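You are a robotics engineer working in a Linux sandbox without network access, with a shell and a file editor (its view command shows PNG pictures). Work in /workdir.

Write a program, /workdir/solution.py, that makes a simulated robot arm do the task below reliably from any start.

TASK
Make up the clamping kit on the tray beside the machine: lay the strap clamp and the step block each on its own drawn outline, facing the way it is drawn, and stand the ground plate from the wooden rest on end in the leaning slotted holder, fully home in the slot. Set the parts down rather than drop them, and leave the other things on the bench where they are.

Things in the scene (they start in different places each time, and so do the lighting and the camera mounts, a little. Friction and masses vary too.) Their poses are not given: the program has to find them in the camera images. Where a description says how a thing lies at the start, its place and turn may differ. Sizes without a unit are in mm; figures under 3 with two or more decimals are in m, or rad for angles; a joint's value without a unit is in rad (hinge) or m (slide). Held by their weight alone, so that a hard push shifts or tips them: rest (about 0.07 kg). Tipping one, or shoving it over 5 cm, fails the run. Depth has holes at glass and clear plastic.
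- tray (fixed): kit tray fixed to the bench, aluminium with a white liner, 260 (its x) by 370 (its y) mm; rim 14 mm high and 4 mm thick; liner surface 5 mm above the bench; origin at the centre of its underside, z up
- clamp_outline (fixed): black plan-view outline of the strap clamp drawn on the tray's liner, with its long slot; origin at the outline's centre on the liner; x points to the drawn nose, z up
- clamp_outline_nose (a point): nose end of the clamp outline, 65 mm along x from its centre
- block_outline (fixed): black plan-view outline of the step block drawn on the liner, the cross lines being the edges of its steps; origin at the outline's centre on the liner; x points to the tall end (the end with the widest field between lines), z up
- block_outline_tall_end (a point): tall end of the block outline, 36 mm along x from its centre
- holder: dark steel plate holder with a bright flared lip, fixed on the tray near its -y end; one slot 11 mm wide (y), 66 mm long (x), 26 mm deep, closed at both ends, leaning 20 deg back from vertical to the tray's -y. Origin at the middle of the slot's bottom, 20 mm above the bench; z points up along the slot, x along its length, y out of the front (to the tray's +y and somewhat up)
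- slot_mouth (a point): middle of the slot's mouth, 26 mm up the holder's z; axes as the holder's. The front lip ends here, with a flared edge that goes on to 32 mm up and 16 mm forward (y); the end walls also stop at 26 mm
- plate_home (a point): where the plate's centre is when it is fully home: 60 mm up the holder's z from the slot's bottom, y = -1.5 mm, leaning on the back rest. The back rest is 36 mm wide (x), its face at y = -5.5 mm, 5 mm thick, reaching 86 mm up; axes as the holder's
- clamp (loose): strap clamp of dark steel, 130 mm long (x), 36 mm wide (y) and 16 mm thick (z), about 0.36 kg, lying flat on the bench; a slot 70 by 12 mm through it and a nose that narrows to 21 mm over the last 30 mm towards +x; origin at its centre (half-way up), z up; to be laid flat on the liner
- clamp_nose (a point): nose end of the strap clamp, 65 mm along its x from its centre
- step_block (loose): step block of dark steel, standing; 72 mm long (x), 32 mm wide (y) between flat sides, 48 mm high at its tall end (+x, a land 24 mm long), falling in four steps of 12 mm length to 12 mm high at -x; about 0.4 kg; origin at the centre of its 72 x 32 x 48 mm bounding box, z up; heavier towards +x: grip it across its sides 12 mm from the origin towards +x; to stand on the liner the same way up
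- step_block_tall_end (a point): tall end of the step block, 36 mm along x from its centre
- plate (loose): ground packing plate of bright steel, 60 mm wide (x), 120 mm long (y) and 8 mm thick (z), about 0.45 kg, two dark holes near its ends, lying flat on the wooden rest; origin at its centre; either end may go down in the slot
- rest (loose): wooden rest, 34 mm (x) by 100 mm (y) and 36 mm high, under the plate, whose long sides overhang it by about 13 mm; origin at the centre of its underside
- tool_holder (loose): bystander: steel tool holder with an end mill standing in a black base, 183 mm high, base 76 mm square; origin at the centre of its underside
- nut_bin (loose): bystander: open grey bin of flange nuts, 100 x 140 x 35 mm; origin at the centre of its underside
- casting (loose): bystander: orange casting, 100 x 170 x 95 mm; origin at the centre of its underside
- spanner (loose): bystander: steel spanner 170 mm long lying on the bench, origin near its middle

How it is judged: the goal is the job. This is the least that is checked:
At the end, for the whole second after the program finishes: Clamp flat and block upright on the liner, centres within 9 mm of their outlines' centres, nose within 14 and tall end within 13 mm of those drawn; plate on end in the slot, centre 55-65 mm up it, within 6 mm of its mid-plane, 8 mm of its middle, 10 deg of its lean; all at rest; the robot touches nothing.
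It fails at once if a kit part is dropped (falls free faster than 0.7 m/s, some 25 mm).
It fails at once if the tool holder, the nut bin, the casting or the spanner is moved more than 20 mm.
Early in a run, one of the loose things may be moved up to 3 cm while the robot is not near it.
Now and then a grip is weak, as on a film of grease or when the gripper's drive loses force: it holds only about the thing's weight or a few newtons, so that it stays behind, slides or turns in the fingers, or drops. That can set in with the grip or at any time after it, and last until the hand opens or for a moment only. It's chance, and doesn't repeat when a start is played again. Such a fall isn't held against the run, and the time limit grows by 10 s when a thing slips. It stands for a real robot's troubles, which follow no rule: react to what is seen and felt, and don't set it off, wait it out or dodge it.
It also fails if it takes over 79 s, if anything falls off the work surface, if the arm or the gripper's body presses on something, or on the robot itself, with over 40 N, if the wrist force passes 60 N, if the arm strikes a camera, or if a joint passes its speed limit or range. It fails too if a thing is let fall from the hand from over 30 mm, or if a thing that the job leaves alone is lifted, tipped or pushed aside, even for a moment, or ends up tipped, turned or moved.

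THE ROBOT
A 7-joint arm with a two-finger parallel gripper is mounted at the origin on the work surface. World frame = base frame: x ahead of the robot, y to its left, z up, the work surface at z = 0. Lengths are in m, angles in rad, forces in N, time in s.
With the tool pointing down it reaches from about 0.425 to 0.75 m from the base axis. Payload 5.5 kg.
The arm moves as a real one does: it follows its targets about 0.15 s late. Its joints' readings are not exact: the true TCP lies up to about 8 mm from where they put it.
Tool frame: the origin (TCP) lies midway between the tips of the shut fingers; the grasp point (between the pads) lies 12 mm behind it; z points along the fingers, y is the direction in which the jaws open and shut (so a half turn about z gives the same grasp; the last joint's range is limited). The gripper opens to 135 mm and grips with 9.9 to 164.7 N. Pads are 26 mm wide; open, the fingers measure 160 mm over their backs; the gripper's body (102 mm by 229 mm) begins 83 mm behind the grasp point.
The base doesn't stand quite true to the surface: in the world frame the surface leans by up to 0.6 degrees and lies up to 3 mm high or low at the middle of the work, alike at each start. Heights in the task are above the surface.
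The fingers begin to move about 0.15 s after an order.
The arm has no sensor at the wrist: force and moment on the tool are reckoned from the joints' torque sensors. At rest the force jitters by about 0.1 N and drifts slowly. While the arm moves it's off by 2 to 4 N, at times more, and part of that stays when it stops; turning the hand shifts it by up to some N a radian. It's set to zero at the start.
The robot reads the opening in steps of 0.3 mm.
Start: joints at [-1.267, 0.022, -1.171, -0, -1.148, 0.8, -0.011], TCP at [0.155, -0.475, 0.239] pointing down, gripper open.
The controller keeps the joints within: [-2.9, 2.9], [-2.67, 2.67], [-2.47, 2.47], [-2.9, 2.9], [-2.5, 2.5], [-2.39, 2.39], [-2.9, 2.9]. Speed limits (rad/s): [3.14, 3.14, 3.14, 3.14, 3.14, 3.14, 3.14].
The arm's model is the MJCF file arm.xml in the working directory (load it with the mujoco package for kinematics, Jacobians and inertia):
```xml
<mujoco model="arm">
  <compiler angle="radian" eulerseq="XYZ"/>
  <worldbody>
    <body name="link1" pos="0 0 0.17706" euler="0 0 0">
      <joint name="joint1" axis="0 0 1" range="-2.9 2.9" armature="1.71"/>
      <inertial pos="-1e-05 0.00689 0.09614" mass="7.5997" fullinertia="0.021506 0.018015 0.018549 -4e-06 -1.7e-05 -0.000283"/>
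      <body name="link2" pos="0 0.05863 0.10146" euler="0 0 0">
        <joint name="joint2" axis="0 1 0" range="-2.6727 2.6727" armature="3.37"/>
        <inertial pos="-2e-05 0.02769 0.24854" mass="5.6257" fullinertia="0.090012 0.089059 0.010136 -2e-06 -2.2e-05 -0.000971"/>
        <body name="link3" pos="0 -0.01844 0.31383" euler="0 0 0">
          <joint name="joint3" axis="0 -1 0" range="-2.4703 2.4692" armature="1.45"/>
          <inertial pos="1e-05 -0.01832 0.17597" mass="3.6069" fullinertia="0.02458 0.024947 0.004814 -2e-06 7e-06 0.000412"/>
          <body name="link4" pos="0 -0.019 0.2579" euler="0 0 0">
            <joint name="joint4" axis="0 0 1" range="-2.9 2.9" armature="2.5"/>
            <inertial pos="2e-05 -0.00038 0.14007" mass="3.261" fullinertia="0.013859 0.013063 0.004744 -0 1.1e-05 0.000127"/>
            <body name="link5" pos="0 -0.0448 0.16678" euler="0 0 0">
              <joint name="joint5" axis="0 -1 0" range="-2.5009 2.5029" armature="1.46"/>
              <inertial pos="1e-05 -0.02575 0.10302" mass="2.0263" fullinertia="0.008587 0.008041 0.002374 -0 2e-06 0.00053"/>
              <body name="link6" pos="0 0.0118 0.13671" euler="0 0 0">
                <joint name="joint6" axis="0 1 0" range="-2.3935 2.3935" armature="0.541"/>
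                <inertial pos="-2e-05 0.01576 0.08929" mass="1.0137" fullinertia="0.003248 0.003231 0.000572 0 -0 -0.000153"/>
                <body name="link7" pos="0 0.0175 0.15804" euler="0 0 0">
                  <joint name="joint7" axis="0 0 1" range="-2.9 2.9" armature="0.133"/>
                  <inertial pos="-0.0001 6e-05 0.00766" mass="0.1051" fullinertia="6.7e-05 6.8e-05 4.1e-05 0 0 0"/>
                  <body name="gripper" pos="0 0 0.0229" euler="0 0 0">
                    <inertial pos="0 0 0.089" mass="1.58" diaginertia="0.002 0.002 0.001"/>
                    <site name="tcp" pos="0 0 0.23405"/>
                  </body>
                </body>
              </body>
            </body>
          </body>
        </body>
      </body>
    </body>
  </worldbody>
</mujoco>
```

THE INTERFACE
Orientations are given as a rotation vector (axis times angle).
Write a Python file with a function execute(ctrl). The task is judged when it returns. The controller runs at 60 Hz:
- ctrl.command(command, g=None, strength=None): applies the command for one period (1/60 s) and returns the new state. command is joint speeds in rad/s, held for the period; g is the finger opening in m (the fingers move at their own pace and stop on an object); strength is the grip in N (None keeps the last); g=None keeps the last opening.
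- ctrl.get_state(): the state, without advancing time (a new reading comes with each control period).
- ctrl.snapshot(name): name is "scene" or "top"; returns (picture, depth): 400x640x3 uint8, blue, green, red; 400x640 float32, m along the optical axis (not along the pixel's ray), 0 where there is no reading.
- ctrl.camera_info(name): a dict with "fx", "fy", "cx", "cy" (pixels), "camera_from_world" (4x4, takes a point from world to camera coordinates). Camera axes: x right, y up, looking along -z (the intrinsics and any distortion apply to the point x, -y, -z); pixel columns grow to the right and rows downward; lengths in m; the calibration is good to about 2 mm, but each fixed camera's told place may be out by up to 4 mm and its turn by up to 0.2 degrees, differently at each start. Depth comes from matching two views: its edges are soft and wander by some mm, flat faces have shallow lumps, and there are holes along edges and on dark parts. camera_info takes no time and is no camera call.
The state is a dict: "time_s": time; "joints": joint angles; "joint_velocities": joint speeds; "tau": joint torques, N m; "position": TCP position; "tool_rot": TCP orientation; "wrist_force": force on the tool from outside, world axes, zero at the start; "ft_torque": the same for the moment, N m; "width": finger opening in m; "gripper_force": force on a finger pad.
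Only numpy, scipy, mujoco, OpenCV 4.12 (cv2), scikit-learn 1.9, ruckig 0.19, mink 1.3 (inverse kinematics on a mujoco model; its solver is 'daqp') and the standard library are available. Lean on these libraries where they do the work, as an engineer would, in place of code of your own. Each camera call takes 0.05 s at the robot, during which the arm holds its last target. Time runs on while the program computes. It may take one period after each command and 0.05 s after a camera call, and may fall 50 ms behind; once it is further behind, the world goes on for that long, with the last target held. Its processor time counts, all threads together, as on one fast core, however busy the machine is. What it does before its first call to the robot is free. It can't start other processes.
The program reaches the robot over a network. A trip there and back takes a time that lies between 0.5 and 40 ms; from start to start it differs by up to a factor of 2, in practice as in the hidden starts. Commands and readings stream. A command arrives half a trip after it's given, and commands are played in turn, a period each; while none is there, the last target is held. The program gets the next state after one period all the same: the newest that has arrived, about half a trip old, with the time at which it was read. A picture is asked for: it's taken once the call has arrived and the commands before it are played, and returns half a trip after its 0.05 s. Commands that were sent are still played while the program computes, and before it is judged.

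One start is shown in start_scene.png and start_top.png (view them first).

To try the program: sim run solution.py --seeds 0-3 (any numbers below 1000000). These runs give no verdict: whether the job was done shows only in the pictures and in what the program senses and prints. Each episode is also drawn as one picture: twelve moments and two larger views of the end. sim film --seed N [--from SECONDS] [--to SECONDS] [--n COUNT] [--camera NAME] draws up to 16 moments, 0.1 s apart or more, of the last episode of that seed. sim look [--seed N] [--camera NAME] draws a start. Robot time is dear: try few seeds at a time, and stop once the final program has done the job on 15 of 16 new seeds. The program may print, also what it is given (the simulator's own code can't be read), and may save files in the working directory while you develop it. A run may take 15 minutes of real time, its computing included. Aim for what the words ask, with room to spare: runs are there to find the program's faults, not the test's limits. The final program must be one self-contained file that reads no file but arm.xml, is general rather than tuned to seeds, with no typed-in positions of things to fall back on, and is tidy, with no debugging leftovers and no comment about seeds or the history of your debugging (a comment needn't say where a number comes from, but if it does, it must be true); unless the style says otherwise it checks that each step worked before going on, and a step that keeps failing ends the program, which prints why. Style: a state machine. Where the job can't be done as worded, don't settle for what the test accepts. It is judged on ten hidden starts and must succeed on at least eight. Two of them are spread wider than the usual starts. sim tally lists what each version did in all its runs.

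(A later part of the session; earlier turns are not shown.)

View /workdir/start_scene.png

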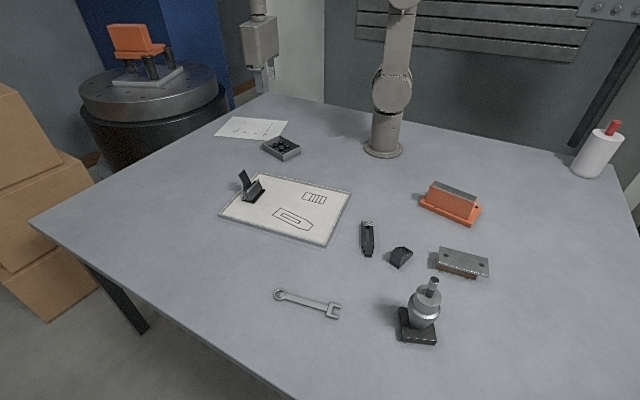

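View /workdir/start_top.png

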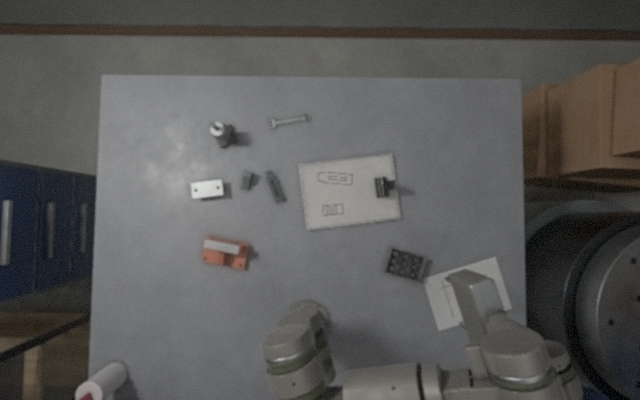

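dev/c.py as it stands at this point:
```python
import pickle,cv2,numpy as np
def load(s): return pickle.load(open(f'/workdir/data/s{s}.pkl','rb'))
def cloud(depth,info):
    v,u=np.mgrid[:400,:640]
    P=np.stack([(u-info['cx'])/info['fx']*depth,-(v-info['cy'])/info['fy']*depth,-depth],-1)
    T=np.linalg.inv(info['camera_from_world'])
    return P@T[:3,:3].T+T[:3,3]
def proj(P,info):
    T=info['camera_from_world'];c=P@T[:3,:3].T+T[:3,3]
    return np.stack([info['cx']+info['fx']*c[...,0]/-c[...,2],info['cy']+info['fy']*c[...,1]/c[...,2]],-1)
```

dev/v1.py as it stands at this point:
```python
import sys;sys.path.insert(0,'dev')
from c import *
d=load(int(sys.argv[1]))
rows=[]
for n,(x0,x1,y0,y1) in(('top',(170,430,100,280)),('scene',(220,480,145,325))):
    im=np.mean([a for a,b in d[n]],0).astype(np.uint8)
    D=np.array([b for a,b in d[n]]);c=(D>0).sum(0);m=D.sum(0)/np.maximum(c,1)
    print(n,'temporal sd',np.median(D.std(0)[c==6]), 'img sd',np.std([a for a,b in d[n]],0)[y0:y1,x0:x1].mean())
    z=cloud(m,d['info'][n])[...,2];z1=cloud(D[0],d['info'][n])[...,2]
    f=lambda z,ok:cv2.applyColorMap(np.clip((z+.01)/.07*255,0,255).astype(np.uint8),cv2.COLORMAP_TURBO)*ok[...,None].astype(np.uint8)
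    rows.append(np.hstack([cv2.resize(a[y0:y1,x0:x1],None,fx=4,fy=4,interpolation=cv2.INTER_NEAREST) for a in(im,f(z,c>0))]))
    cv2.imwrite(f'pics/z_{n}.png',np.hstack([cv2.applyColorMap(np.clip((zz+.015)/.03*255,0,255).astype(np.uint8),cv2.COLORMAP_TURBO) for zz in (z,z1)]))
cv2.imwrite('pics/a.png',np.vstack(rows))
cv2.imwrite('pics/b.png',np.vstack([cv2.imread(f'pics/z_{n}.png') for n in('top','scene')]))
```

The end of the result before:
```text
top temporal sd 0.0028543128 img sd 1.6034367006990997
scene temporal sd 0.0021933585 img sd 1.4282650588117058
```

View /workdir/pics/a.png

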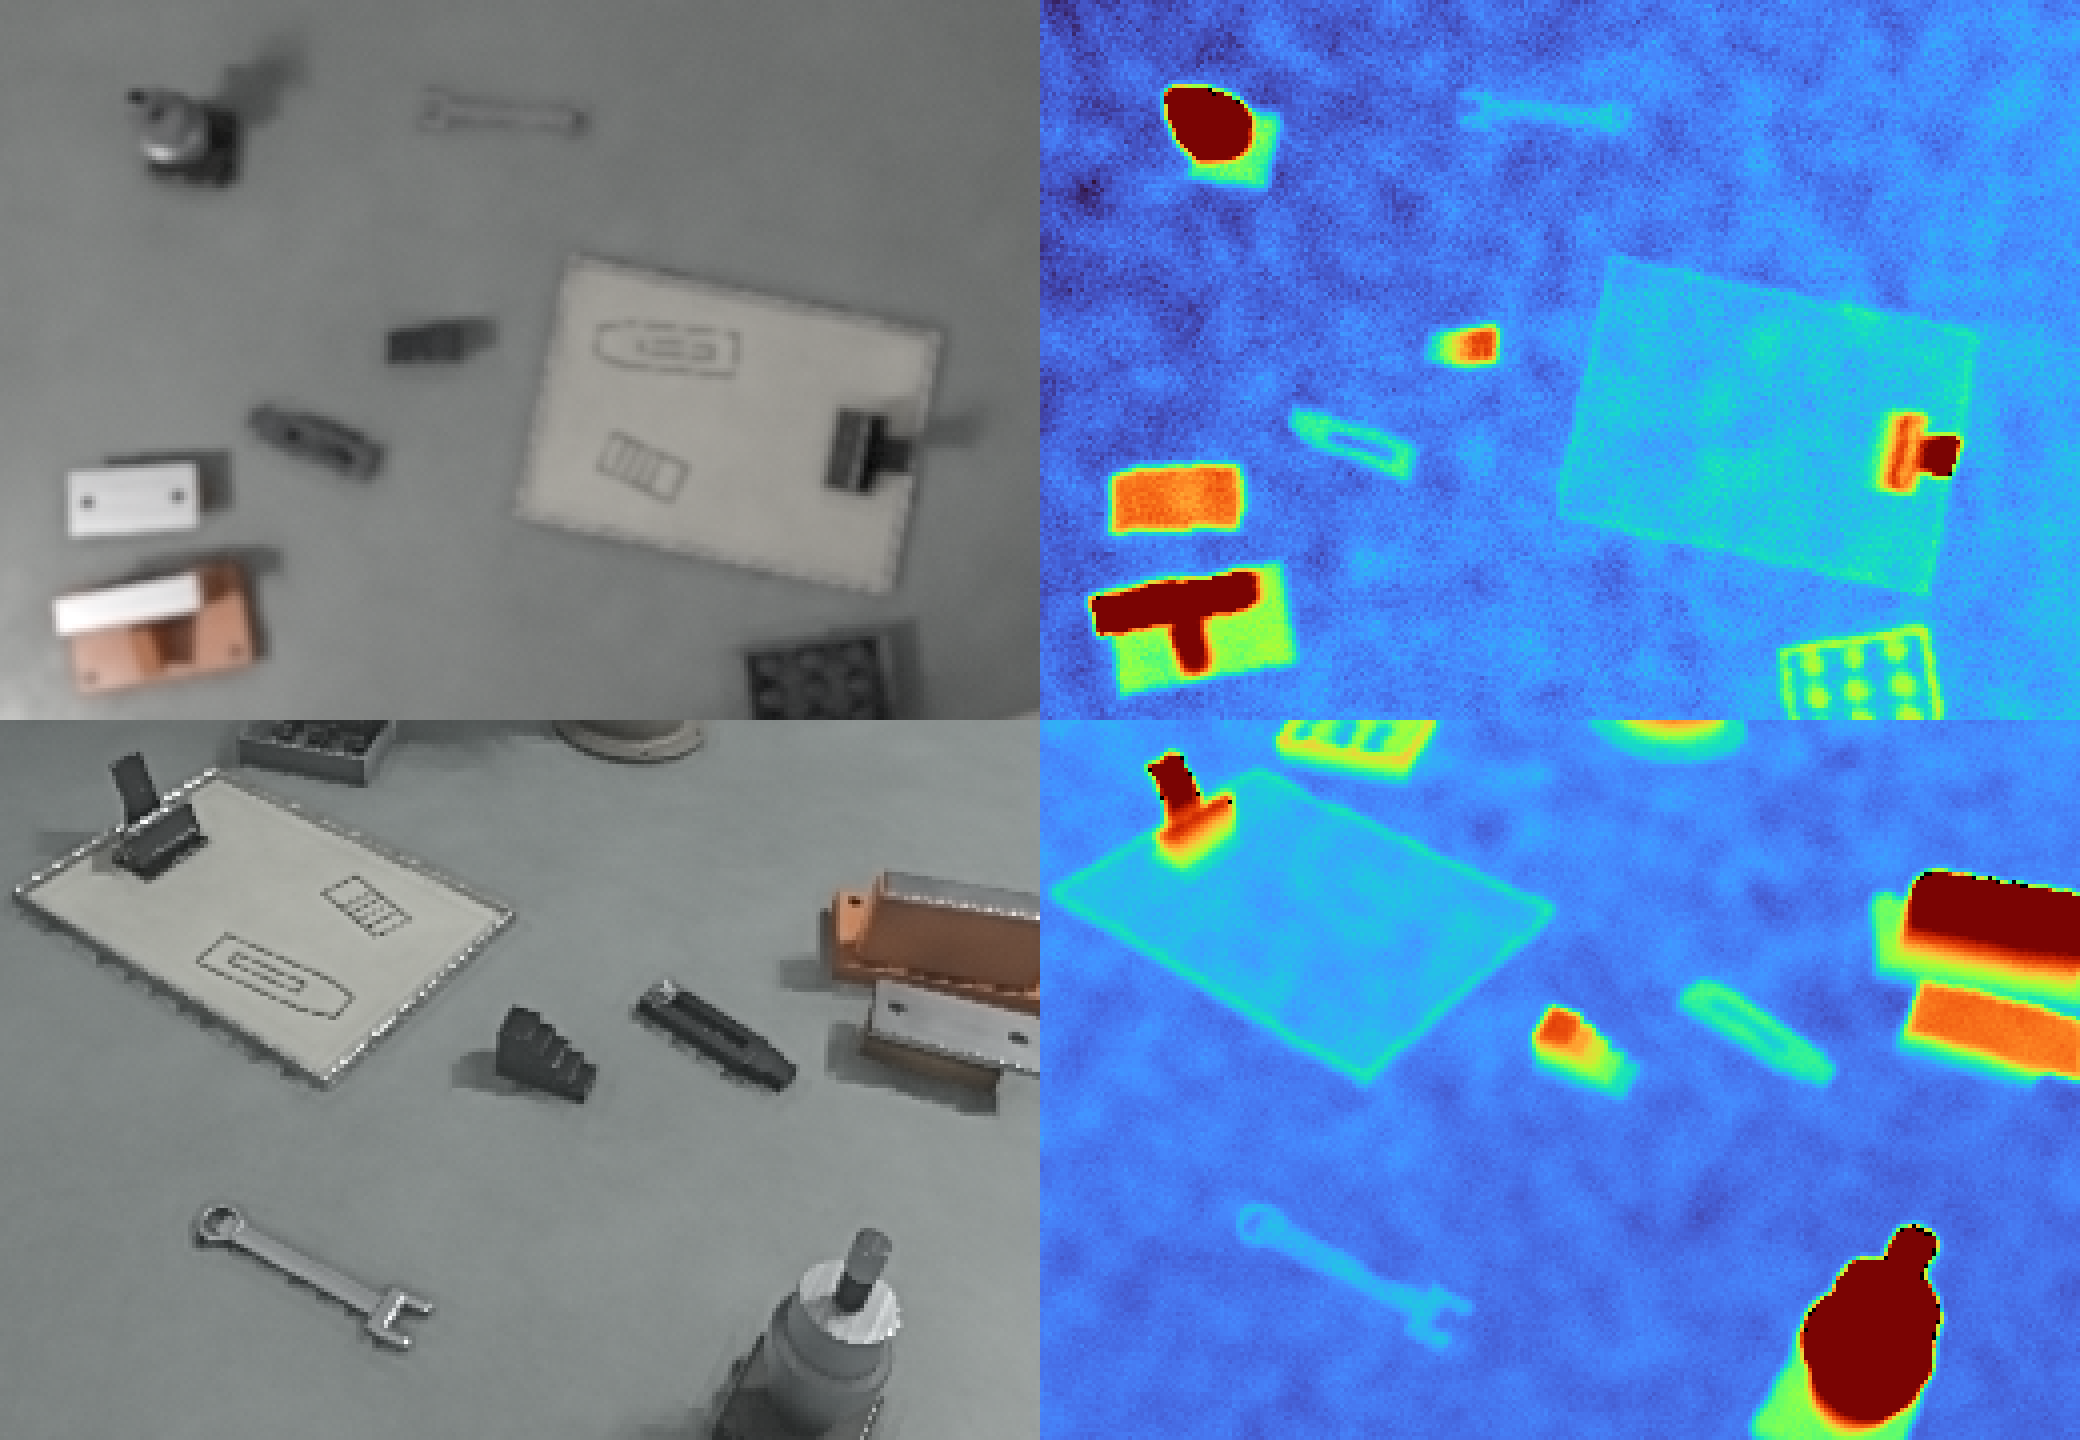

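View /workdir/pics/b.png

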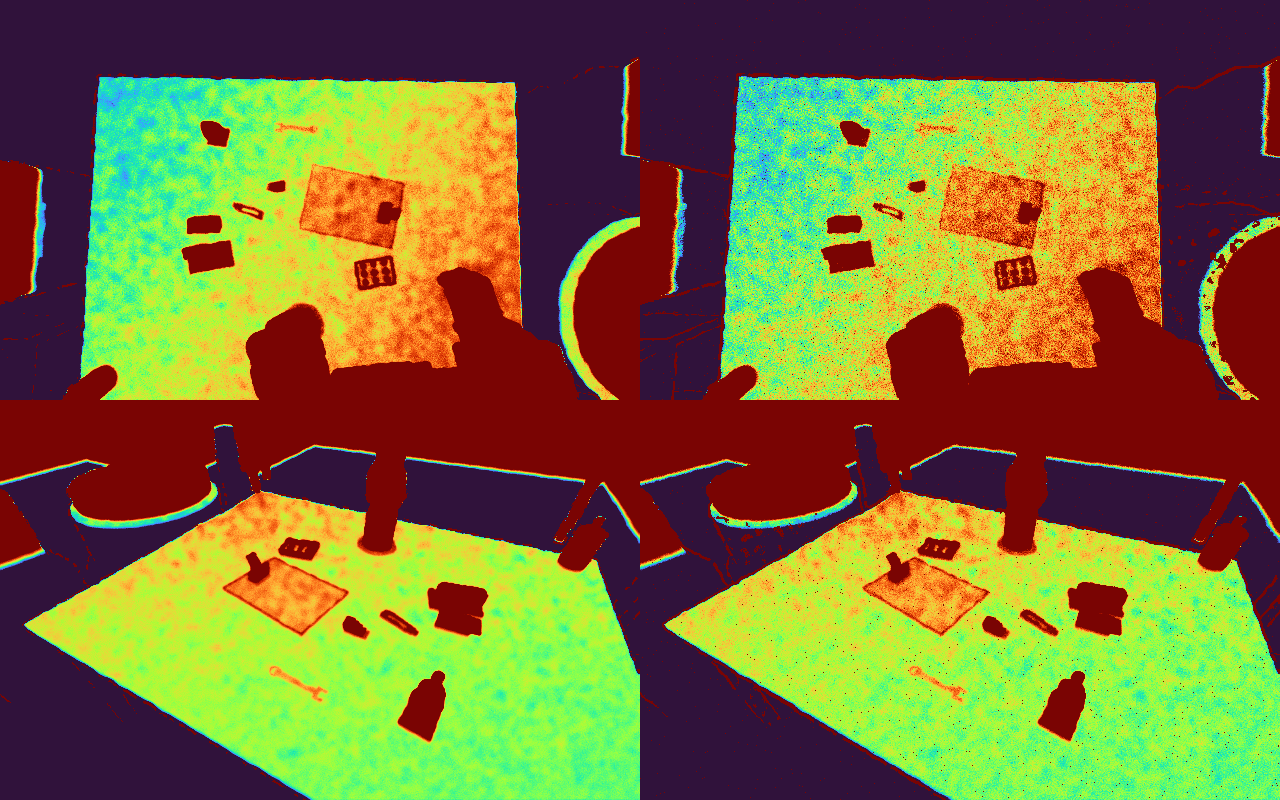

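```bash
cd /workdir; cat > dev/k.py <<'E'
import numpy as np, mujoco, mink, time
from scipy.spatial.transform import Rotation as Rot
from scipy.ndimage import uniform_filter1d
m=mujoco.MjModel.from_xml_path('/workdir/arm.xml')
cfg=mink.Configuration(m)
task=mink.FrameTask('tcp','site',position_cost=1.,orientation_cost=.3,lm_damping=.02)
post=mink.PostureTask(m,cost=np.array([0,1,1,1,1,1,0])*1e-3);post.set_target(np.array([0,.2,-1.4,0,-.9,.65,0]))
lim=[mink.ConfigurationLimit(m)]
def fk(q):
    cfg.update(q);T=cfg.get_transform_frame_to_world('tcp','site').as_matrix();return T
def ik(T,q,n=30):
    cfg.update(q);task.set_target(mink.SE3.from_matrix(T))
    for i in range(n):
        v=mink.solve_ik(cfg,[task,post],1.,'daqp',damping=1e-6,limits=lim)
        v*=min(1,.3/np.abs(v).max());cfg.integrate_inplace(v,1.)
    return cfg.q.copy(),np.linalg.norm(task.compute_error(cfg))
def pose(p,yaw,tilt=0):
    # jaws along yaw; tilt about the jaw axis
    y=np.array([np.cos(yaw),np.sin(yaw),0]);z=np.array([0,0,-1.]);R=np.c_[np.cross(y,z),y,z]
    T=np.eye(4);T[:3,:3]=Rot.from_rotvec(y*tilt).as_matrix()@R;T[:3,3]=p;return T
if __name__=='__main__':
    np.set_printoptions(precision=3,suppress=True,linewidth=150)
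    q0=np.array([-1.267,0.022,-1.171,0,-1.148,0.8,-0.011]);print(fk(q0))
    for r in(.3,.35,.4,.5,.6,.7,.8,.85):
      for z in (.01,.25):
        t=time.time();print(r,z,*ik(pose([r,0,z],np.pi/2),np.r_[0,q0[1:]]),time.time()-t)
    for p,ts in(([.45,.4,.04],(0,20,35,50,-35)),([.62,.4,.04],(0,20,35,50,-35)),([.42,-.3,.1],(0,-20,-35,-50,-70)),([.6,-.3,.1],(0,-20,-35,-50,-70))):
        q=np.r_[0,q0[1:]]
        for t in ts:
            q,e=ik(pose(p,0,np.radians(t)),q);print(p,t,q,round(e,5))
E
python3 dev/k.py
python3 - <<'E'
import sys;sys.path.insert(0,'/workdir/dev')
from c import *
for s in range(12):
    d=load(s);o=[]
    for n in('top','scene'):
        D=np.array([b for a,b in d[n]]);c=(D>0).sum(0);m=D.sum(0)/np.maximum(c,1)
        P=cloud(m,d['info'][n]);k=(c>3)&(abs(P[...,0]-.55)<.35)&(abs(P[...,1])<.55)&(abs(P[...,2])<.02);P=P[k]
        A=np.c_[P[:,0]-.55,P[:,1],np.ones(len(P))];w=np.ones(len(P),bool)
        for t in(.006,.004,.003,.003):
            x=np.linalg.lstsq(A[w],P[w,2])[0];w=abs(A@x-P[:,2])<t
        o+=list(x*1000)
    print(s,np.round(o,1))
E
```

```text
[[-0.31   0.951  0.     0.155]
 [ 0.951  0.31  -0.001 -0.475]
 [-0.001 -0.    -1.     0.239]
 [ 0.     0.     0.     1.   ]]
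0.3 0.01 [-0.019 -0.568 -2.112 -0.    -1.268  0.33  -0.019] 2.7065636581068734e-05 0.0027387142181396484
0.3 0.25 [-0.019 -0.53  -1.567 -0.    -1.358  0.746 -0.019] 1.223140316629728e-05 0.0020492076873779297
0.35 0.01 [-0.016 -0.408 -2.013 -0.    -1.161  0.376 -0.016] 2.158978526631822e-05 0.002040863037109375
0.35 0.25 [-0.016 -0.4   -1.493 -0.    -1.278  0.771 -0.016] 9.223213638542078e-06 0.0019426345825195312
0.4 0.01 [-0.014 -0.255 -1.902 -0.    -1.075  0.419 -0.014] 1.672317764766827e-05 0.0019998550415039062
0.4 0.25 [-0.014 -0.27  -1.406 -0.    -1.201  0.804 -0.014] 5.810101459285187e-06 0.0019588470458984375
0.5 0.01 [-0.011  0.035 -1.649 -0.    -0.944  0.513 -0.011] 7.792949306047117e-06 0.001979351043701172
0.5 0.25 [-0.011 -0.004 -1.195 -0.    -1.052  0.899 -0.011] 2.914442549346449e-06 0.0019481182098388672
0.6 0.01 [-0.009  0.312 -1.358  0.    -0.838  0.634 -0.009] 2.124598925741279e-06 0.0020034313201904297
0.6 0.25 [-0.009  0.275 -0.929 -0.    -0.889  1.049 -0.009] 1.579273753711592e-05 0.0019369125366210938
0.7 0.01 [-0.008  0.598 -1.016  0.    -0.719  0.809 -0.008] 1.705638860582333e-05 0.0019609928131103516
0.7 0.25 [-0.008  0.594 -0.585  0.    -0.657  1.305 -0.008] 4.421920820729542e-05 0.0019593238830566406
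0.8 0.01 [-0.007  0.94  -0.578  0.    -0.515  1.108 -0.007] 5.517395237731259e-05 0.001970529556274414
0.8 0.25 [-0.007  0.993 -0.183  0.    -0.067  1.898 -0.007] 0.01715741113303827 0.001954793930053711
0.85 0.01 [-0.007  1.207 -0.237  0.    -0.267  1.43  -0.007] 0.00016973910552096346 0.0019578933715820312
0.85 0.25 [-0.007  1.029 -0.174  0.     0.005  1.921 -0.007] 0.057524220874275354 0.0019335746765136719
[0.45, 0.4, 0.04] 0 [ 0.717  0.298 -1.313  0.    -0.853  0.677  2.288] 0.0
[0.45, 0.4, 0.04] 20 [ 0.444  0.062 -1.624  0.325 -0.867  0.448  1.954] 1e-05
[0.45, 0.4, 0.04] 35 [ 0.196 -0.003 -1.812  0.631 -0.891  0.374  1.592] 2e-05
[0.45, 0.4, 0.04] 50 [-0.037  0.068 -1.937  0.91  -0.936  0.388  1.209] 2e-05
[0.45, 0.4, 0.04] -35 [ 0.987  0.928 -0.666 -0.364 -0.679  1.37   2.472] 4e-05
[0.62, 0.4, 0.04] 0 [ 0.565  0.701 -0.83   0.    -0.663  0.947  2.136] 3e-05
[0.62, 0.4, 0.04] 20 [ 0.341  0.499 -1.135  0.334 -0.723  0.672  1.871] 1e-05
[0.62, 0.4, 0.04] 35 [ 0.157  0.456 -1.301  0.623 -0.754  0.575  1.591] 1e-05
[0.62, 0.4, 0.04] 50 [-0.009  0.514 -1.403  0.901 -0.794  0.564  1.295] 1e-05
[0.62, 0.4, 0.04] -35 [ 0.791  1.328 -0.216 -0.453  0.011  2.025  2.257] 0.0263
[0.42, -0.3, 0.1] 0 [-0.631  0.029 -1.468 -0.    -0.989  0.656  0.94 ] 0.0
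[0.42, -0.3, 0.1] -20 [-0.29  -0.164 -1.723 -0.335 -1.008  0.476  1.294] 1e-05
[0.42, -0.3, 0.1] -35 [-0.006 -0.19  -1.883 -0.615 -1.04   0.428  1.636] 2e-05
[0.42, -0.3, 0.1] -50 [ 0.232 -0.087 -1.99  -0.842 -1.078  0.449  1.971] 2e-05
[0.42, -0.3, 0.1] -70 [ 0.426  0.229 -2.017 -1.033 -1.106  0.554  2.347] 2e-05
[0.6, -0.3, 0.1] 0 [-0.472  0.47  -0.999  0.    -0.785  0.888  1.099] 2e-05
[0.6, -0.3, 0.1] -20 [-0.214  0.328 -1.237 -0.342 -0.816  0.687  1.367] 1e-05
[0.6, -0.3, 0.1] -35 [-0.02   0.318 -1.375 -0.615 -0.84   0.619  1.625] 1e-05
[0.6, -0.3, 0.1] -50 [ 0.144  0.398 -1.464 -0.864 -0.873  0.619  1.885] 1e-05
[0.6, -0.3, 0.1] -70 [ 0.287  0.625 -1.49  -1.125 -0.918  0.703  2.178] 1e-05
0 [-5.7 -7.4  1.5 -4.1 -3.7  1.1]
1 [ -2.5  -3.  -15.6  -1.2  -5.7  -7.4]
2 [-4.1 -6.4  2.6 -4.9 -4.2 -4.6]
3 [-4.7 -9.9 -4.8 -2.3 -7.4 -5.1]
4 [ -4.2  -5.4 -13.   -5.7  -7.4  -1.3]
5 [-3.6 -7.  -4.8 -4.1 -8.3 -3.9]
6 [-1.3 -9.  -6.1 -2.2 -5.6 -2.9]
7 [-0.2 -7.2 -0.6 -5.1 -5.9 -0.4]
8 [-4.5 -7.3 -4.2 -0.2 -9.4 -1.9]
9 [-3.4 -8.1 -4.3 -2.6 -4.1 -0.7]
10 [-6.7 -3.2 -7.  -1.7 -4.3 -2.9]
11 [-6.6 -7.6 -2.1 -5.2 -7.1 -3.4]
```

```bash
cd /workdir; cat > dev/e1.py <<'E'
import sys;sys.path.insert(0,'/workdir/dev')
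from k import *
import pickle
def execute(ctrl):
    log=[];shots=[];st=ctrl.get_state();q=st['joints'].copy()
    info={n:ctrl.camera_info(n) for n in('scene','top')}
    def cmd(v,g=None):
        nonlocal q
        s=ctrl.command(v,g);q=q+v/60;log.append((q.copy(),s));return s
    def go(T,dur,g=None):
        qt,e=ik(T,q);q0=q.copy()
        for t in np.linspace(0,1,int(dur*60)+1)[1:]:
            cmd((q0+(qt-q0)*(10*t**3-15*t**4+6*t**5)-q)*60,g)
        for i in range(30):cmd(np.zeros(7))
    def shot():
        shots.append({'state':ctrl.get_state(),**{n:[ctrl.snapshot(n) for _ in range(3)] for n in('scene','top')}})
    shot()
    go(pose([.5,-.1,.2],0),1.5);go(pose([.5,-.1,.06],0),.8);shot()
    go(pose([.5,-.1,.06],np.pi/2),1.2,.06);shot()
    go(pose([.72,.12,.07],2.0),1.2,.06);shot()
    go(pose([.72,.12,.07],.4),1.2,.035);shot()
    go(pose([.65,.0,.07],.4),.8,.0);go(pose([.68,.08,.015],.4),.8,.0);shot()
    f0=log[-1][1]['wrist_force'];T=pose([.68,.08,.015],.4)
    for i in range(200):
        T[2,3]-=.015/60;s=cmd((ik(T,q,1)[0]-q)*60)
        if s['wrist_force'][2]-f0[2]>7:break
    print(T[2,3],s['position'],s['time_s'])
    for i in range(30):cmd(np.zeros(7))
    go(pose([.68,.08,.1],.4),.8,.06)
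    go(pose([.47,-.22,.13],-.2,-.7),1.8);shot()
    pickle.dump((info,log,shots),open('/workdir/data/e1.pkl','wb'))
E
sim run dev/e1.py --seeds 0-0; ls pics
```

```text
seed 0: stopped at 20.00 s: the program stopped with an error, or used up its computing time (20.0 s)
  peaks (forces smoothed over 0.04 s; joint_speed as a share of its limit): {'wrist_N': 23.13, 'joint_speed': 0.77}
  printed:
    Traceback (most recent call last):
      File "/workdir/dev/e1.py", line 31, in execute
        pickle.dump((info,log,shots),open('/workdir/data/e1.pkl','wb'))
        ~~~~~~~~~~~^^^^^^^^^^^^^^^^^^^^^^^^^^^^^^^^^^^^^^^^^^^^^^^^^^^^
    OSError: [Errno 27] File too large
    -0.013250000000000022 [ 0.68055845  0.07985051 -0.01020846] 15.4583
seed 0 drawn, picture: /workdir/pics/film_13_0.png
1 run
a.png
b.png
film_13_0.png
m_scene.png
m_top.png
z_scene.png
z_top.png
```

```bash
cd /workdir; ls -l data/e1.pkl; python3 - <<'E'
s=open('dev/e1.py').read()
s=s.replace("    pickle.dump((info,log,shots),open('/workdir/data/e1.pkl','wb'))","    pickle.dump((info,log),open('/workdir/data/e1.pkl','wb'))\n    for i,x in enumerate(shots):pickle.dump(x,open(f'/workdir/data/e1_{i}.pkl','wb'))")
open('dev/e1.py','w').write(s)
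E
sim run dev/e1.py --seeds 0-0
cat > dev/v2.py <<'E'
import sys;sys.path.insert(0,'dev')
from c import *
info,log=pickle.load(open('data/e1.pkl','rb'))
ims={'scene':[],'top':[]}
for i in range(1,7):
    x=pickle.load(open(f'data/e1_{i}.pkl','rb'));p=x['state']['position']
    for n in ims:
        u,v=proj(p+[0,0,.05],info[n]).round().astype(int)
        im=cv2.resize(x[n][0][0][v-55:v+55,u-65:u+65],None,fx=5,fy=5,interpolation=cv2.INTER_NEAREST)
        a=(proj(p,info[n])-[u-65,v-55]+.5)*5;cv2.circle(im,tuple(a.round().astype(int)),3,(0,0,255),-1);ims[n].append(im)
cv2.imwrite('pics/a.png',np.vstack([np.hstack(ims[n][i:i+3]) for n in ims for i in(0,3)]))
np.set_printoptions(precision=2,suppress=True,linewidth=200)
from k import fk
for q,s in log[::10]:
    print('%.2f'%s['time_s'],fk(q)[:3,3]*1e3,(s['position']-fk(q)[:3,3])*1e3,s['wrist_force'],s['ft_torque'],'%.1f %.1f'%(s['width']*1e3,s['gripper_force']))
E
python3 dev/v2.py
```

View /workdir/pics/a.png

```text
-rw-r--r-- 1 agent agent 67108864 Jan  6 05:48 data/e1.pkl
seed 0: ran (21.3 s)
  peaks (forces smoothed over 0.04 s; joint_speed as a share of its limit): {'wrist_N': 23.13, 'joint_speed': 0.77}
  printed:
    -0.013250000000000022 [ 0.68055845  0.07985051 -0.01020846] 15.4583
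seed 0 drawn, picture: /workdir/pics/film_14_0.png
1 run
0.43 [ 154.74 -475.1   237.98] [-0.02  0.03 -0.02] [-0.04 -0.12 -0.04] [-0.03  0.    0.01] 135.1 0.0
0.60 [ 162.35 -472.74  237.42] [-7.62 -2.33  0.56] [-0.03 -0.18 -0.03] [-0.02  0.01  0.  ] 135.1 0.0
0.77 [ 198.04 -459.87  234.74] [-33.51 -11.92   3.24] [-2.83  0.66 -0.09] [ 0.13  0.37 -0.05] 135.1 0.0
0.93 [ 264.57 -427.    229.5 ] [-61.69 -33.01   7.57] [-2.65 -1.45 -0.62] [-0.16  0.3   0.01] 135.1 0.0
1.10 [ 346.17 -366.88  222.31] [-76.18 -60.34   9.54] [-1.07 -1.33 -0.78] [-0.12  0.09 -0.02] 135.1 0.0
1.27 [ 419.2  -284.29  214.46] [-67.83 -83.49  10.28] [ 0.23 -1.47  0.11] [-0.16  0.02  0.01] 135.1 0.0
1.43 [ 467.62 -199.05  207.46] [-44.3  -86.94   9.61] [ 1.36 -0.25 -0.17] [-0.01 -0.13  0.01] 135.1 0.0
1.60 [ 491.14 -134.93  202.58] [-20.25 -67.27   7.76] [ 2.56  2.02 -1.64] [ 0.24 -0.4  -0.04] 135.1 0.0
1.77 [ 499.   -104.51  200.33] [ -4.9  -34.88   5.35] [ 1.91  1.89 -1.81] [ 0.17 -0.33 -0.01] 135.1 0.0
1.93 [ 500. -100.  200.] [ 2.1  -8.93  3.48] [ 1.99  1.46 -0.46] [ 0.14 -0.31 -0.02] 135.1 0.0
2.10 [ 500. -100.  200.] [ 1.93 -1.77  1.91] [ 0.47  0.3  -1.91] [ 0.01 -0.15 -0.  ] 135.1 0.0
2.27 [ 500. -100.  200.] [ 1.   -0.76  1.07] [-0.03  0.41 -1.58] [ 0.05 -0.07 -0.02] 135.1 0.0
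2.43 [ 500.   -100.    199.99] [ 0.61 -0.37  0.75] [ 0.09  0.37 -1.71] [ 0.04 -0.1  -0.02] 135.1 0.0
2.60 [ 501.44 -100.31  188.45] [-1.21  0.2  11.56] [ 1.16  0.14 -1.06] [ 0.   -0.27 -0.02] 135.1 0.0
2.77 [ 504.5  -100.95  146.24] [-5.61  1.2  39.82] [0.55 0.37 0.8 ] [ 0.03 -0.15 -0.02] 135.1 0.0
2.93 [ 503.49 -100.74   93.71] [-0.19  0.08 54.04] [2.14 0.8  0.89] [ 0.14 -0.36 -0.07] 135.1 0.0
3.10 [ 500.46 -100.1    63.42] [ 1.96 -0.35 35.67] [ 1.14 -0.28 -1.68] [-0.07 -0.19  0.01] 135.1 0.0
3.27 [ 500. -100.   60.] [-0.12  0.09 10.43] [ 0.47 -0.03 -0.78] [-0.01 -0.05 -0.  ] 135.1 0.0
3.43 [ 500. -100.   60.] [ 0.35 -0.02  3.26] [-0.25 -0.39 -0.96] [-0.08  0.02  0.02] 135.1 0.0
3.60 [ 500. -100.   60.] [ 0.53 -0.06  1.6 ] [-0.57  0.41 -0.51] [ 0.06  0.08 -0.01] 135.1 0.0
4.20 [ 500. -100.   60.] [ 0.51 -0.05  0.55] [-0.33  0.32 -0.61] [ 0.04  0.03 -0.01] 135.1 0.0
4.37 [ 500. -100.   60.] [ 0.5  -0.06  0.53] [-0.42  0.03 -0.92] [-0.01  0.03 -0.02] 131.8 0.0
4.53 [ 500. -100.   60.] [ 0.52 -0.06  0.53] [ 0.38 -0.41  0.52] [-0.08 -0.04  0.  ] 101.7 0.0
4.70 [ 500. -100.   60.] [ 0.51 -0.05  0.53] [-0.6   0.82  0.67] [ 0.13  0.14 -0.04] 68.4 0.0
4.87 [ 500. -100.   60.] [ 0.53 -0.06  0.54] [-3.1  -0.39 -0.76] [-0.05  0.51 -0.05] 60.3 0.0
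5.03 [ 500. -100.   60.] [ 0.51 -0.06  0.54] [-3.1  -0.51  0.78] [-0.12  0.58 -0.08] 60.0 0.0
5.20 [ 500. -100.   60.] [ 0.52 -0.05  0.54] [-5.59 -1.47 -0.22] [-0.27  0.97 -0.19] 60.0 0.0
5.37 [ 500. -100.   60.] [ 0.51 -0.04  0.53] [-5.91 -1.22  0.02] [-0.23  1.04 -0.24] 60.0 0.0
5.53 [ 500. -100.   60.] [ 0.52 -0.05  0.54] [-5.42 -2.73 -0.67] [-0.47  0.94 -0.21] 60.0 0.0
5.70 [ 500. -100.   60.] [ 0.5  -0.07  0.54] [-5.71 -2.62 -0.8 ] [-0.45  0.98 -0.23] 60.0 0.0
6.30 [ 500.01 -100.     60.  ] [ 0.5  -0.05  0.53] [-5.49 -2.43 -0.78] [-0.41  0.95 -0.22] 60.0 0.0
6.47 [507.67 -96.22  61.73] [-7.22 -3.62 -1.6 ] [-6.93 -2.38 -0.26] [-0.4   1.13 -0.24] 60.0 0.0
6.63 [541.16 -77.61  68.36] [-29.94 -17.01  -9.08] [-7.17 -2.73 -0.98] [-0.41  1.16 -0.26] 60.0 0.0
6.80 [597.12 -37.74  75.95] [-50.91 -37.49  -9.26] [-8.34 -2.99 -1.44] [-0.39  1.36 -0.32] 60.0 0.0
6.97 [655.39  19.74  78.31] [-53.81 -55.36  -4.16] [-6.38 -3.82 -0.6 ] [-0.57  1.1  -0.3 ] 60.0 0.0
7.13 [696.72  76.79  75.  ] [-38.58 -56.23   1.27] [-5.01 -3.21 -0.23] [-0.55  0.95 -0.3 ] 60.0 0.0
7.30 [716.08 111.86  71.08] [-18.42 -35.93   1.62] [-4.63 -4.34 -1.16] [-0.81  0.9  -0.31] 60.0 0.0
7.47 [719.99 119.99  70.  ] [-3.94 -9.8  -1.49] [-4.07 -2.59 -1.41] [-0.53  0.78 -0.25] 60.0 0.0
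7.63 [719.99 120.    70.  ] [-0.09 -0.71 -1.43] [-5.45 -2.69 -1.22] [-0.47  0.97 -0.29] 60.0 0.0
7.80 [719.99 120.    70.  ] [ 0.65 -0.26  0.05] [-5.11 -2.8  -1.38] [-0.45  0.91 -0.27] 60.0 0.0
7.97 [719.99 120.    70.  ] [ 0.65 -0.25  0.49] [-5.08 -3.22 -1.19] [-0.53  0.89 -0.26] 60.0 0.0
8.56 [719.99 120.    70.  ] [0.42 0.43 0.65] [-5.28 -3.08 -0.7 ] [-0.54  0.93 -0.27] 60.0 0.0
8.72 [719.99 120.    70.  ] [0.41 0.43 0.66] [-5.92 -3.67 -0.43] [-0.65  1.04 -0.29] 40.6 0.0
8.89 [719.99 120.    70.  ] [0.4  0.42 0.66] [-6.47 -2.57 -0.89] [-0.43  1.11 -0.29] 35.3 0.0
9.06 [719.99 120.    70.  ] [0.39 0.42 0.67] [-6.72 -1.77 -0.73] [-0.3   1.15 -0.26] 35.0 0.0
9.22 [719.99 120.    70.  ] [0.39 0.43 0.66] [-5.39 -0.66  0.29] [-0.14  0.96 -0.17] 35.0 0.0
9.39 [719.99 120.    70.  ] [0.42 0.43 0.69] [-3.24  0.5  -1.28] [ 0.1   0.5  -0.09] 35.0 0.0
9.56 [719.99 120.    70.  ] [0.41 0.42 0.67] [-2.13 -0.19 -0.81] [-0.05  0.34 -0.02] 35.0 0.0
9.72 [719.99 120.    70.  ] [0.41 0.43 0.66] [-1.04 -1.35 -0.67] [-0.23  0.15  0.05] 35.0 0.0
9.89 [719.99 120.    70.  ] [0.39 0.43 0.66] [-1.11 -1.25  0.05] [-0.21  0.19  0.05] 35.0 0.0
10.06 [719.99 120.    70.  ] [0.4  0.42 0.64] [-1.1  -1.23  0.22] [-0.24  0.22  0.05] 35.0 0.0
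10.66 [718.71 116.78  70.16] [1.69 3.65 0.51] [-0.95 -1.23  0.29] [-0.22  0.2   0.05] 35.0 0.0
10.82 [706.36  88.9   71.22] [11.94 28.3  -1.33] [-1.    1.77  0.36] [ 0.17  0.23 -0.  ] 21.1 0.0
10.99 [680.97  43.21  71.61] [23.74 45.03 -1.49] [ 0.62  2.02 -1.14] [ 0.27 -0.12 -0.04] 1.1 0.0
11.16 [657.06   8.97  70.52] [23.97 35.66  0.39] [-1.17  0.44 -2.42] [ 0.12  0.06 -0.07] 0.6 0.0
11.32 [650.01   0.01  70.  ] [ 9.2  12.65  0.35] [-2.61 -1.7  -1.94] [-0.19  0.27 -0.01] 0.6 0.0
11.49 [650.  -0.  70.] [1.87 2.56 0.06] [-1.34  0.36 -1.44] [ 0.08  0.14 -0.04] 0.6 0.0
11.66 [650.  -0.  70.] [0.84 1.01 0.34] [-0.89  1.1  -0.51] [ 0.19  0.13 -0.06] 0.6 0.0
11.82 [650.  -0.  70.] [0.58 0.48 0.53] [-0.19  0.94 -0.72] [ 0.15  0.01 -0.04] 0.6 0.0
11.99 [651.8    3.72  67.43] [-1.24 -3.46  3.19] [ 0.17  0.99 -1.05] [ 0.16 -0.06 -0.04] 0.6 0.0
12.16 [660.89  24.02  53.44] [-10.13 -21.38  15.66] [-1.32 -0.81  1.01] [-0.06  0.14 -0.03] 0.6 0.0
12.32 [672.3   54.41  32.56] [-13.03 -30.73  20.18] [-1.95  0.89  0.32] [ 0.18  0.33 -0.08] 0.6 0.0
12.49 [678.89  75.94  17.79] [ -7.37 -21.74  14.72] [ 0.9   1.13 -0.3 ] [ 0.13 -0.13 -0.02] 0.6 0.0
12.66 [680.  80.  15.] [-1.96 -5.07  3.72] [-0.12  1.13 -1.47] [ 0.11  0.02 -0.  ] 0.6 0.0
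12.82 [680.  80.  15.] [ 0.01 -0.19  0.81] [ 0.16  1.22 -0.46] [ 0.18 -0.03 -0.05] 0.6 0.0
12.99 [680.  80.  15.] [ 0.53 -0.04  0.81] [-0.16  0.25 -0.09] [ 0.03  0.03 -0.01] 0.6 0.0
13.59 [680.    80.    14.75] [ 0.59 -0.04  0.95] [-0.4   0.24 -0.08] [ 0.03  0.07 -0.01] 0.6 0.0
13.76 [680.    80.    12.25] [0.98 0.02 3.18] [ 0.04  0.36 -0.5 ] [ 0.06 -0.03 -0.01] 0.6 0.0
13.93 [680.    80.     9.75] [2.37 0.14 4.79] [-1.27  0.74  0.14] [ 0.12  0.24 -0.04] 0.6 0.0
14.09 [680.    80.     7.25] [3.64 0.32 6.  ] [-1.36  1.19  0.32] [ 0.2   0.27 -0.06] 0.6 0.0
14.26 [680.    80.     4.75] [1.94 0.14 4.4 ] [-1.75  0.97  0.07] [ 0.16  0.32 -0.05] 0.6 0.0
14.43 [680.    80.     2.25] [1.06 0.01 3.51] [-1.18 -0.37 -0.18] [-0.06  0.21  0.01] 0.6 0.0
14.59 [680.    80.    -0.25] [0.67 0.49 3.19] [-1.44 -0.38 -0.89] [-0.09  0.22  0.02] 0.6 0.0
14.76 [680.    80.    -2.75] [0.56 0.5  3.08] [-1.04  0.12 -1.42] [ 0.02  0.13 -0.01] 0.6 0.0
14.93 [680.    80.    -5.25] [0.51 0.48 3.03] [-0.5  -0.13 -0.87] [-0.02  0.06 -0.  ] 0.6 0.0
15.09 [680.    80.    -7.75] [0.51 0.48 3.03] [-1.41  0.19  0.31] [ 0.02  0.25 -0.02] 0.6 0.0
15.26 [680.    80.   -10.25] [0.53 0.5  3.03] [-1.49 -0.31  0.25] [-0.07  0.27  0.  ] 0.6 0.0
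15.43 [680.    80.   -12.75] [ 0.57 -0.05  3.04] [-1.09 -0.42 -0.62] [-0.06  0.17  0.01] 0.6 0.0
15.59 [680.    80.   -13.25] [ 0.59 -0.13  3.05] [-5.88 -0.25 12.49] [-0.12  1.4  -0.01] 0.6 6.5
15.76 [680.    80.   -13.25] [ 0.57 -0.16  3.  ] [-7.83 -0.16 21.43] [-0.14  2.   -0.02] 0.6 11.1
15.93 [680.    80.   -13.25] [ 0.6  -0.14  3.02] [-7.93 -0.12 21.42] [-0.13  2.01 -0.02] 0.6 11.1
16.09 [680.36  80.04  -9.27] [ 0.23 -0.18 -0.96] [-7.93 -0.11 21.5 ] [-0.13  2.01 -0.02] 0.6 11.1
16.26 [682.1   80.23  17.71] [  0.52  -0.19 -27.48] [-2.08 -0.94 -2.29] [-0.13  0.33  0.01] 17.5 0.0
16.43 [682.39  80.26  60.57] [ -1.15  -0.32 -48.1 ] [-1.35  0.45 -2.68] [ 0.1   0.12 -0.04] 50.6 0.0
16.59 [680.64  80.07  92.66] [  2.7    0.08 -38.47] [-1.4   0.93 -0.07] [ 0.16  0.22 -0.06] 59.8 0.0
16.76 [680.  80. 100.] [  1.81  -0.01 -14.31] [-1.11  0.91 -0.54] [ 0.15  0.09 -0.04] 60.0 0.0
16.93 [680.  80. 100.] [ 0.8  -0.14 -2.87] [ 0.08 -0.75 -0.32] [-0.14 -0.05  0.04] 60.0 0.0
17.09 [680.  80. 100.] [ 0.38 -0.17 -0.83] [-0.54  0.01  0.3 ] [-0.   0.1 -0. ] 60.0 0.0
17.26 [680.  80. 100.] [ 0.45 -0.15  0.09] [-0.85 -0.28 -0.55] [-0.05  0.13  0.01] 60.0 0.0
17.43 [678.47  77.99  99.45] [1.96 1.85 1.02] [-0.74 -0.73 -0.72] [-0.13  0.11  0.03] 60.0 0.0
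17.59 [669.48  66.17  96.42] [10.17 12.57  6.32] [-1.11  0.97 -1.61] [0.11 0.14 0.  ] 60.0 0.0
17.76 [649.79  40.04  91.07] [17.42 23.18  8.2 ] [-0.91  1.65 -0.38] [ 0.33  0.12 -0.07] 60.0 0.0
17.93 [619.99  -0.17  86.29] [27.24 37.08  6.45] [ 0.52  0.31 -0.27] [ 0.18 -0.12  0.03] 60.0 0.0
18.09 [583.75 -50.33  85.9 ] [33.66 47.37  2.22] [-0.07 -0.03 -0.91] [ 0.32 -0.12  0.03] 60.0 0.0
18.26 [ 546.67 -103.34   92.  ] [34.8  50.79 -4.07] [ 0.32 -0.21 -1.74] [ 0.53 -0.28  0.03] 60.0 0.0
18.43 [ 514.31 -151.27  103.35] [30.55 46.41 -9.18] [ 0.12 -0.55 -2.2 ] [ 0.73 -0.36  0.04] 60.0 0.0
18.59 [ 490.42 -187.83  115.91] [ 22.58  35.75 -10.4 ] [ 0.46 -1.42 -3.51] [ 0.91 -0.55  0.11] 60.0 0.0
18.76 [ 476.24 -210.08  125.33] [13.28 21.95 -7.32] [ 1.36 -1.39 -2.66] [ 1.03 -0.65  0.18] 60.0 0.0
18.93 [ 470.63 -218.99  129.51] [ 5.24  8.95 -2.32] [ 1.9  -2.59 -2.71] [ 0.97 -0.74  0.31] 60.0 0.0
19.09 [ 470. -220.  130.] [1.09 1.51 0.36] [ 2.28 -2.5  -3.06] [ 1.04 -0.78  0.34] 60.0 0.0
19.26 [ 470. -220.  130.] [0.35 0.3  0.5 ] [ 1.82 -0.81 -3.32] [ 1.28 -0.71  0.21] 60.0 0.0
19.43 [ 470. -220.  130.] [0.38 0.19 0.42] [ 1.54 -1.03 -3.63] [ 1.28 -0.69  0.2 ] 60.0 0.0
```

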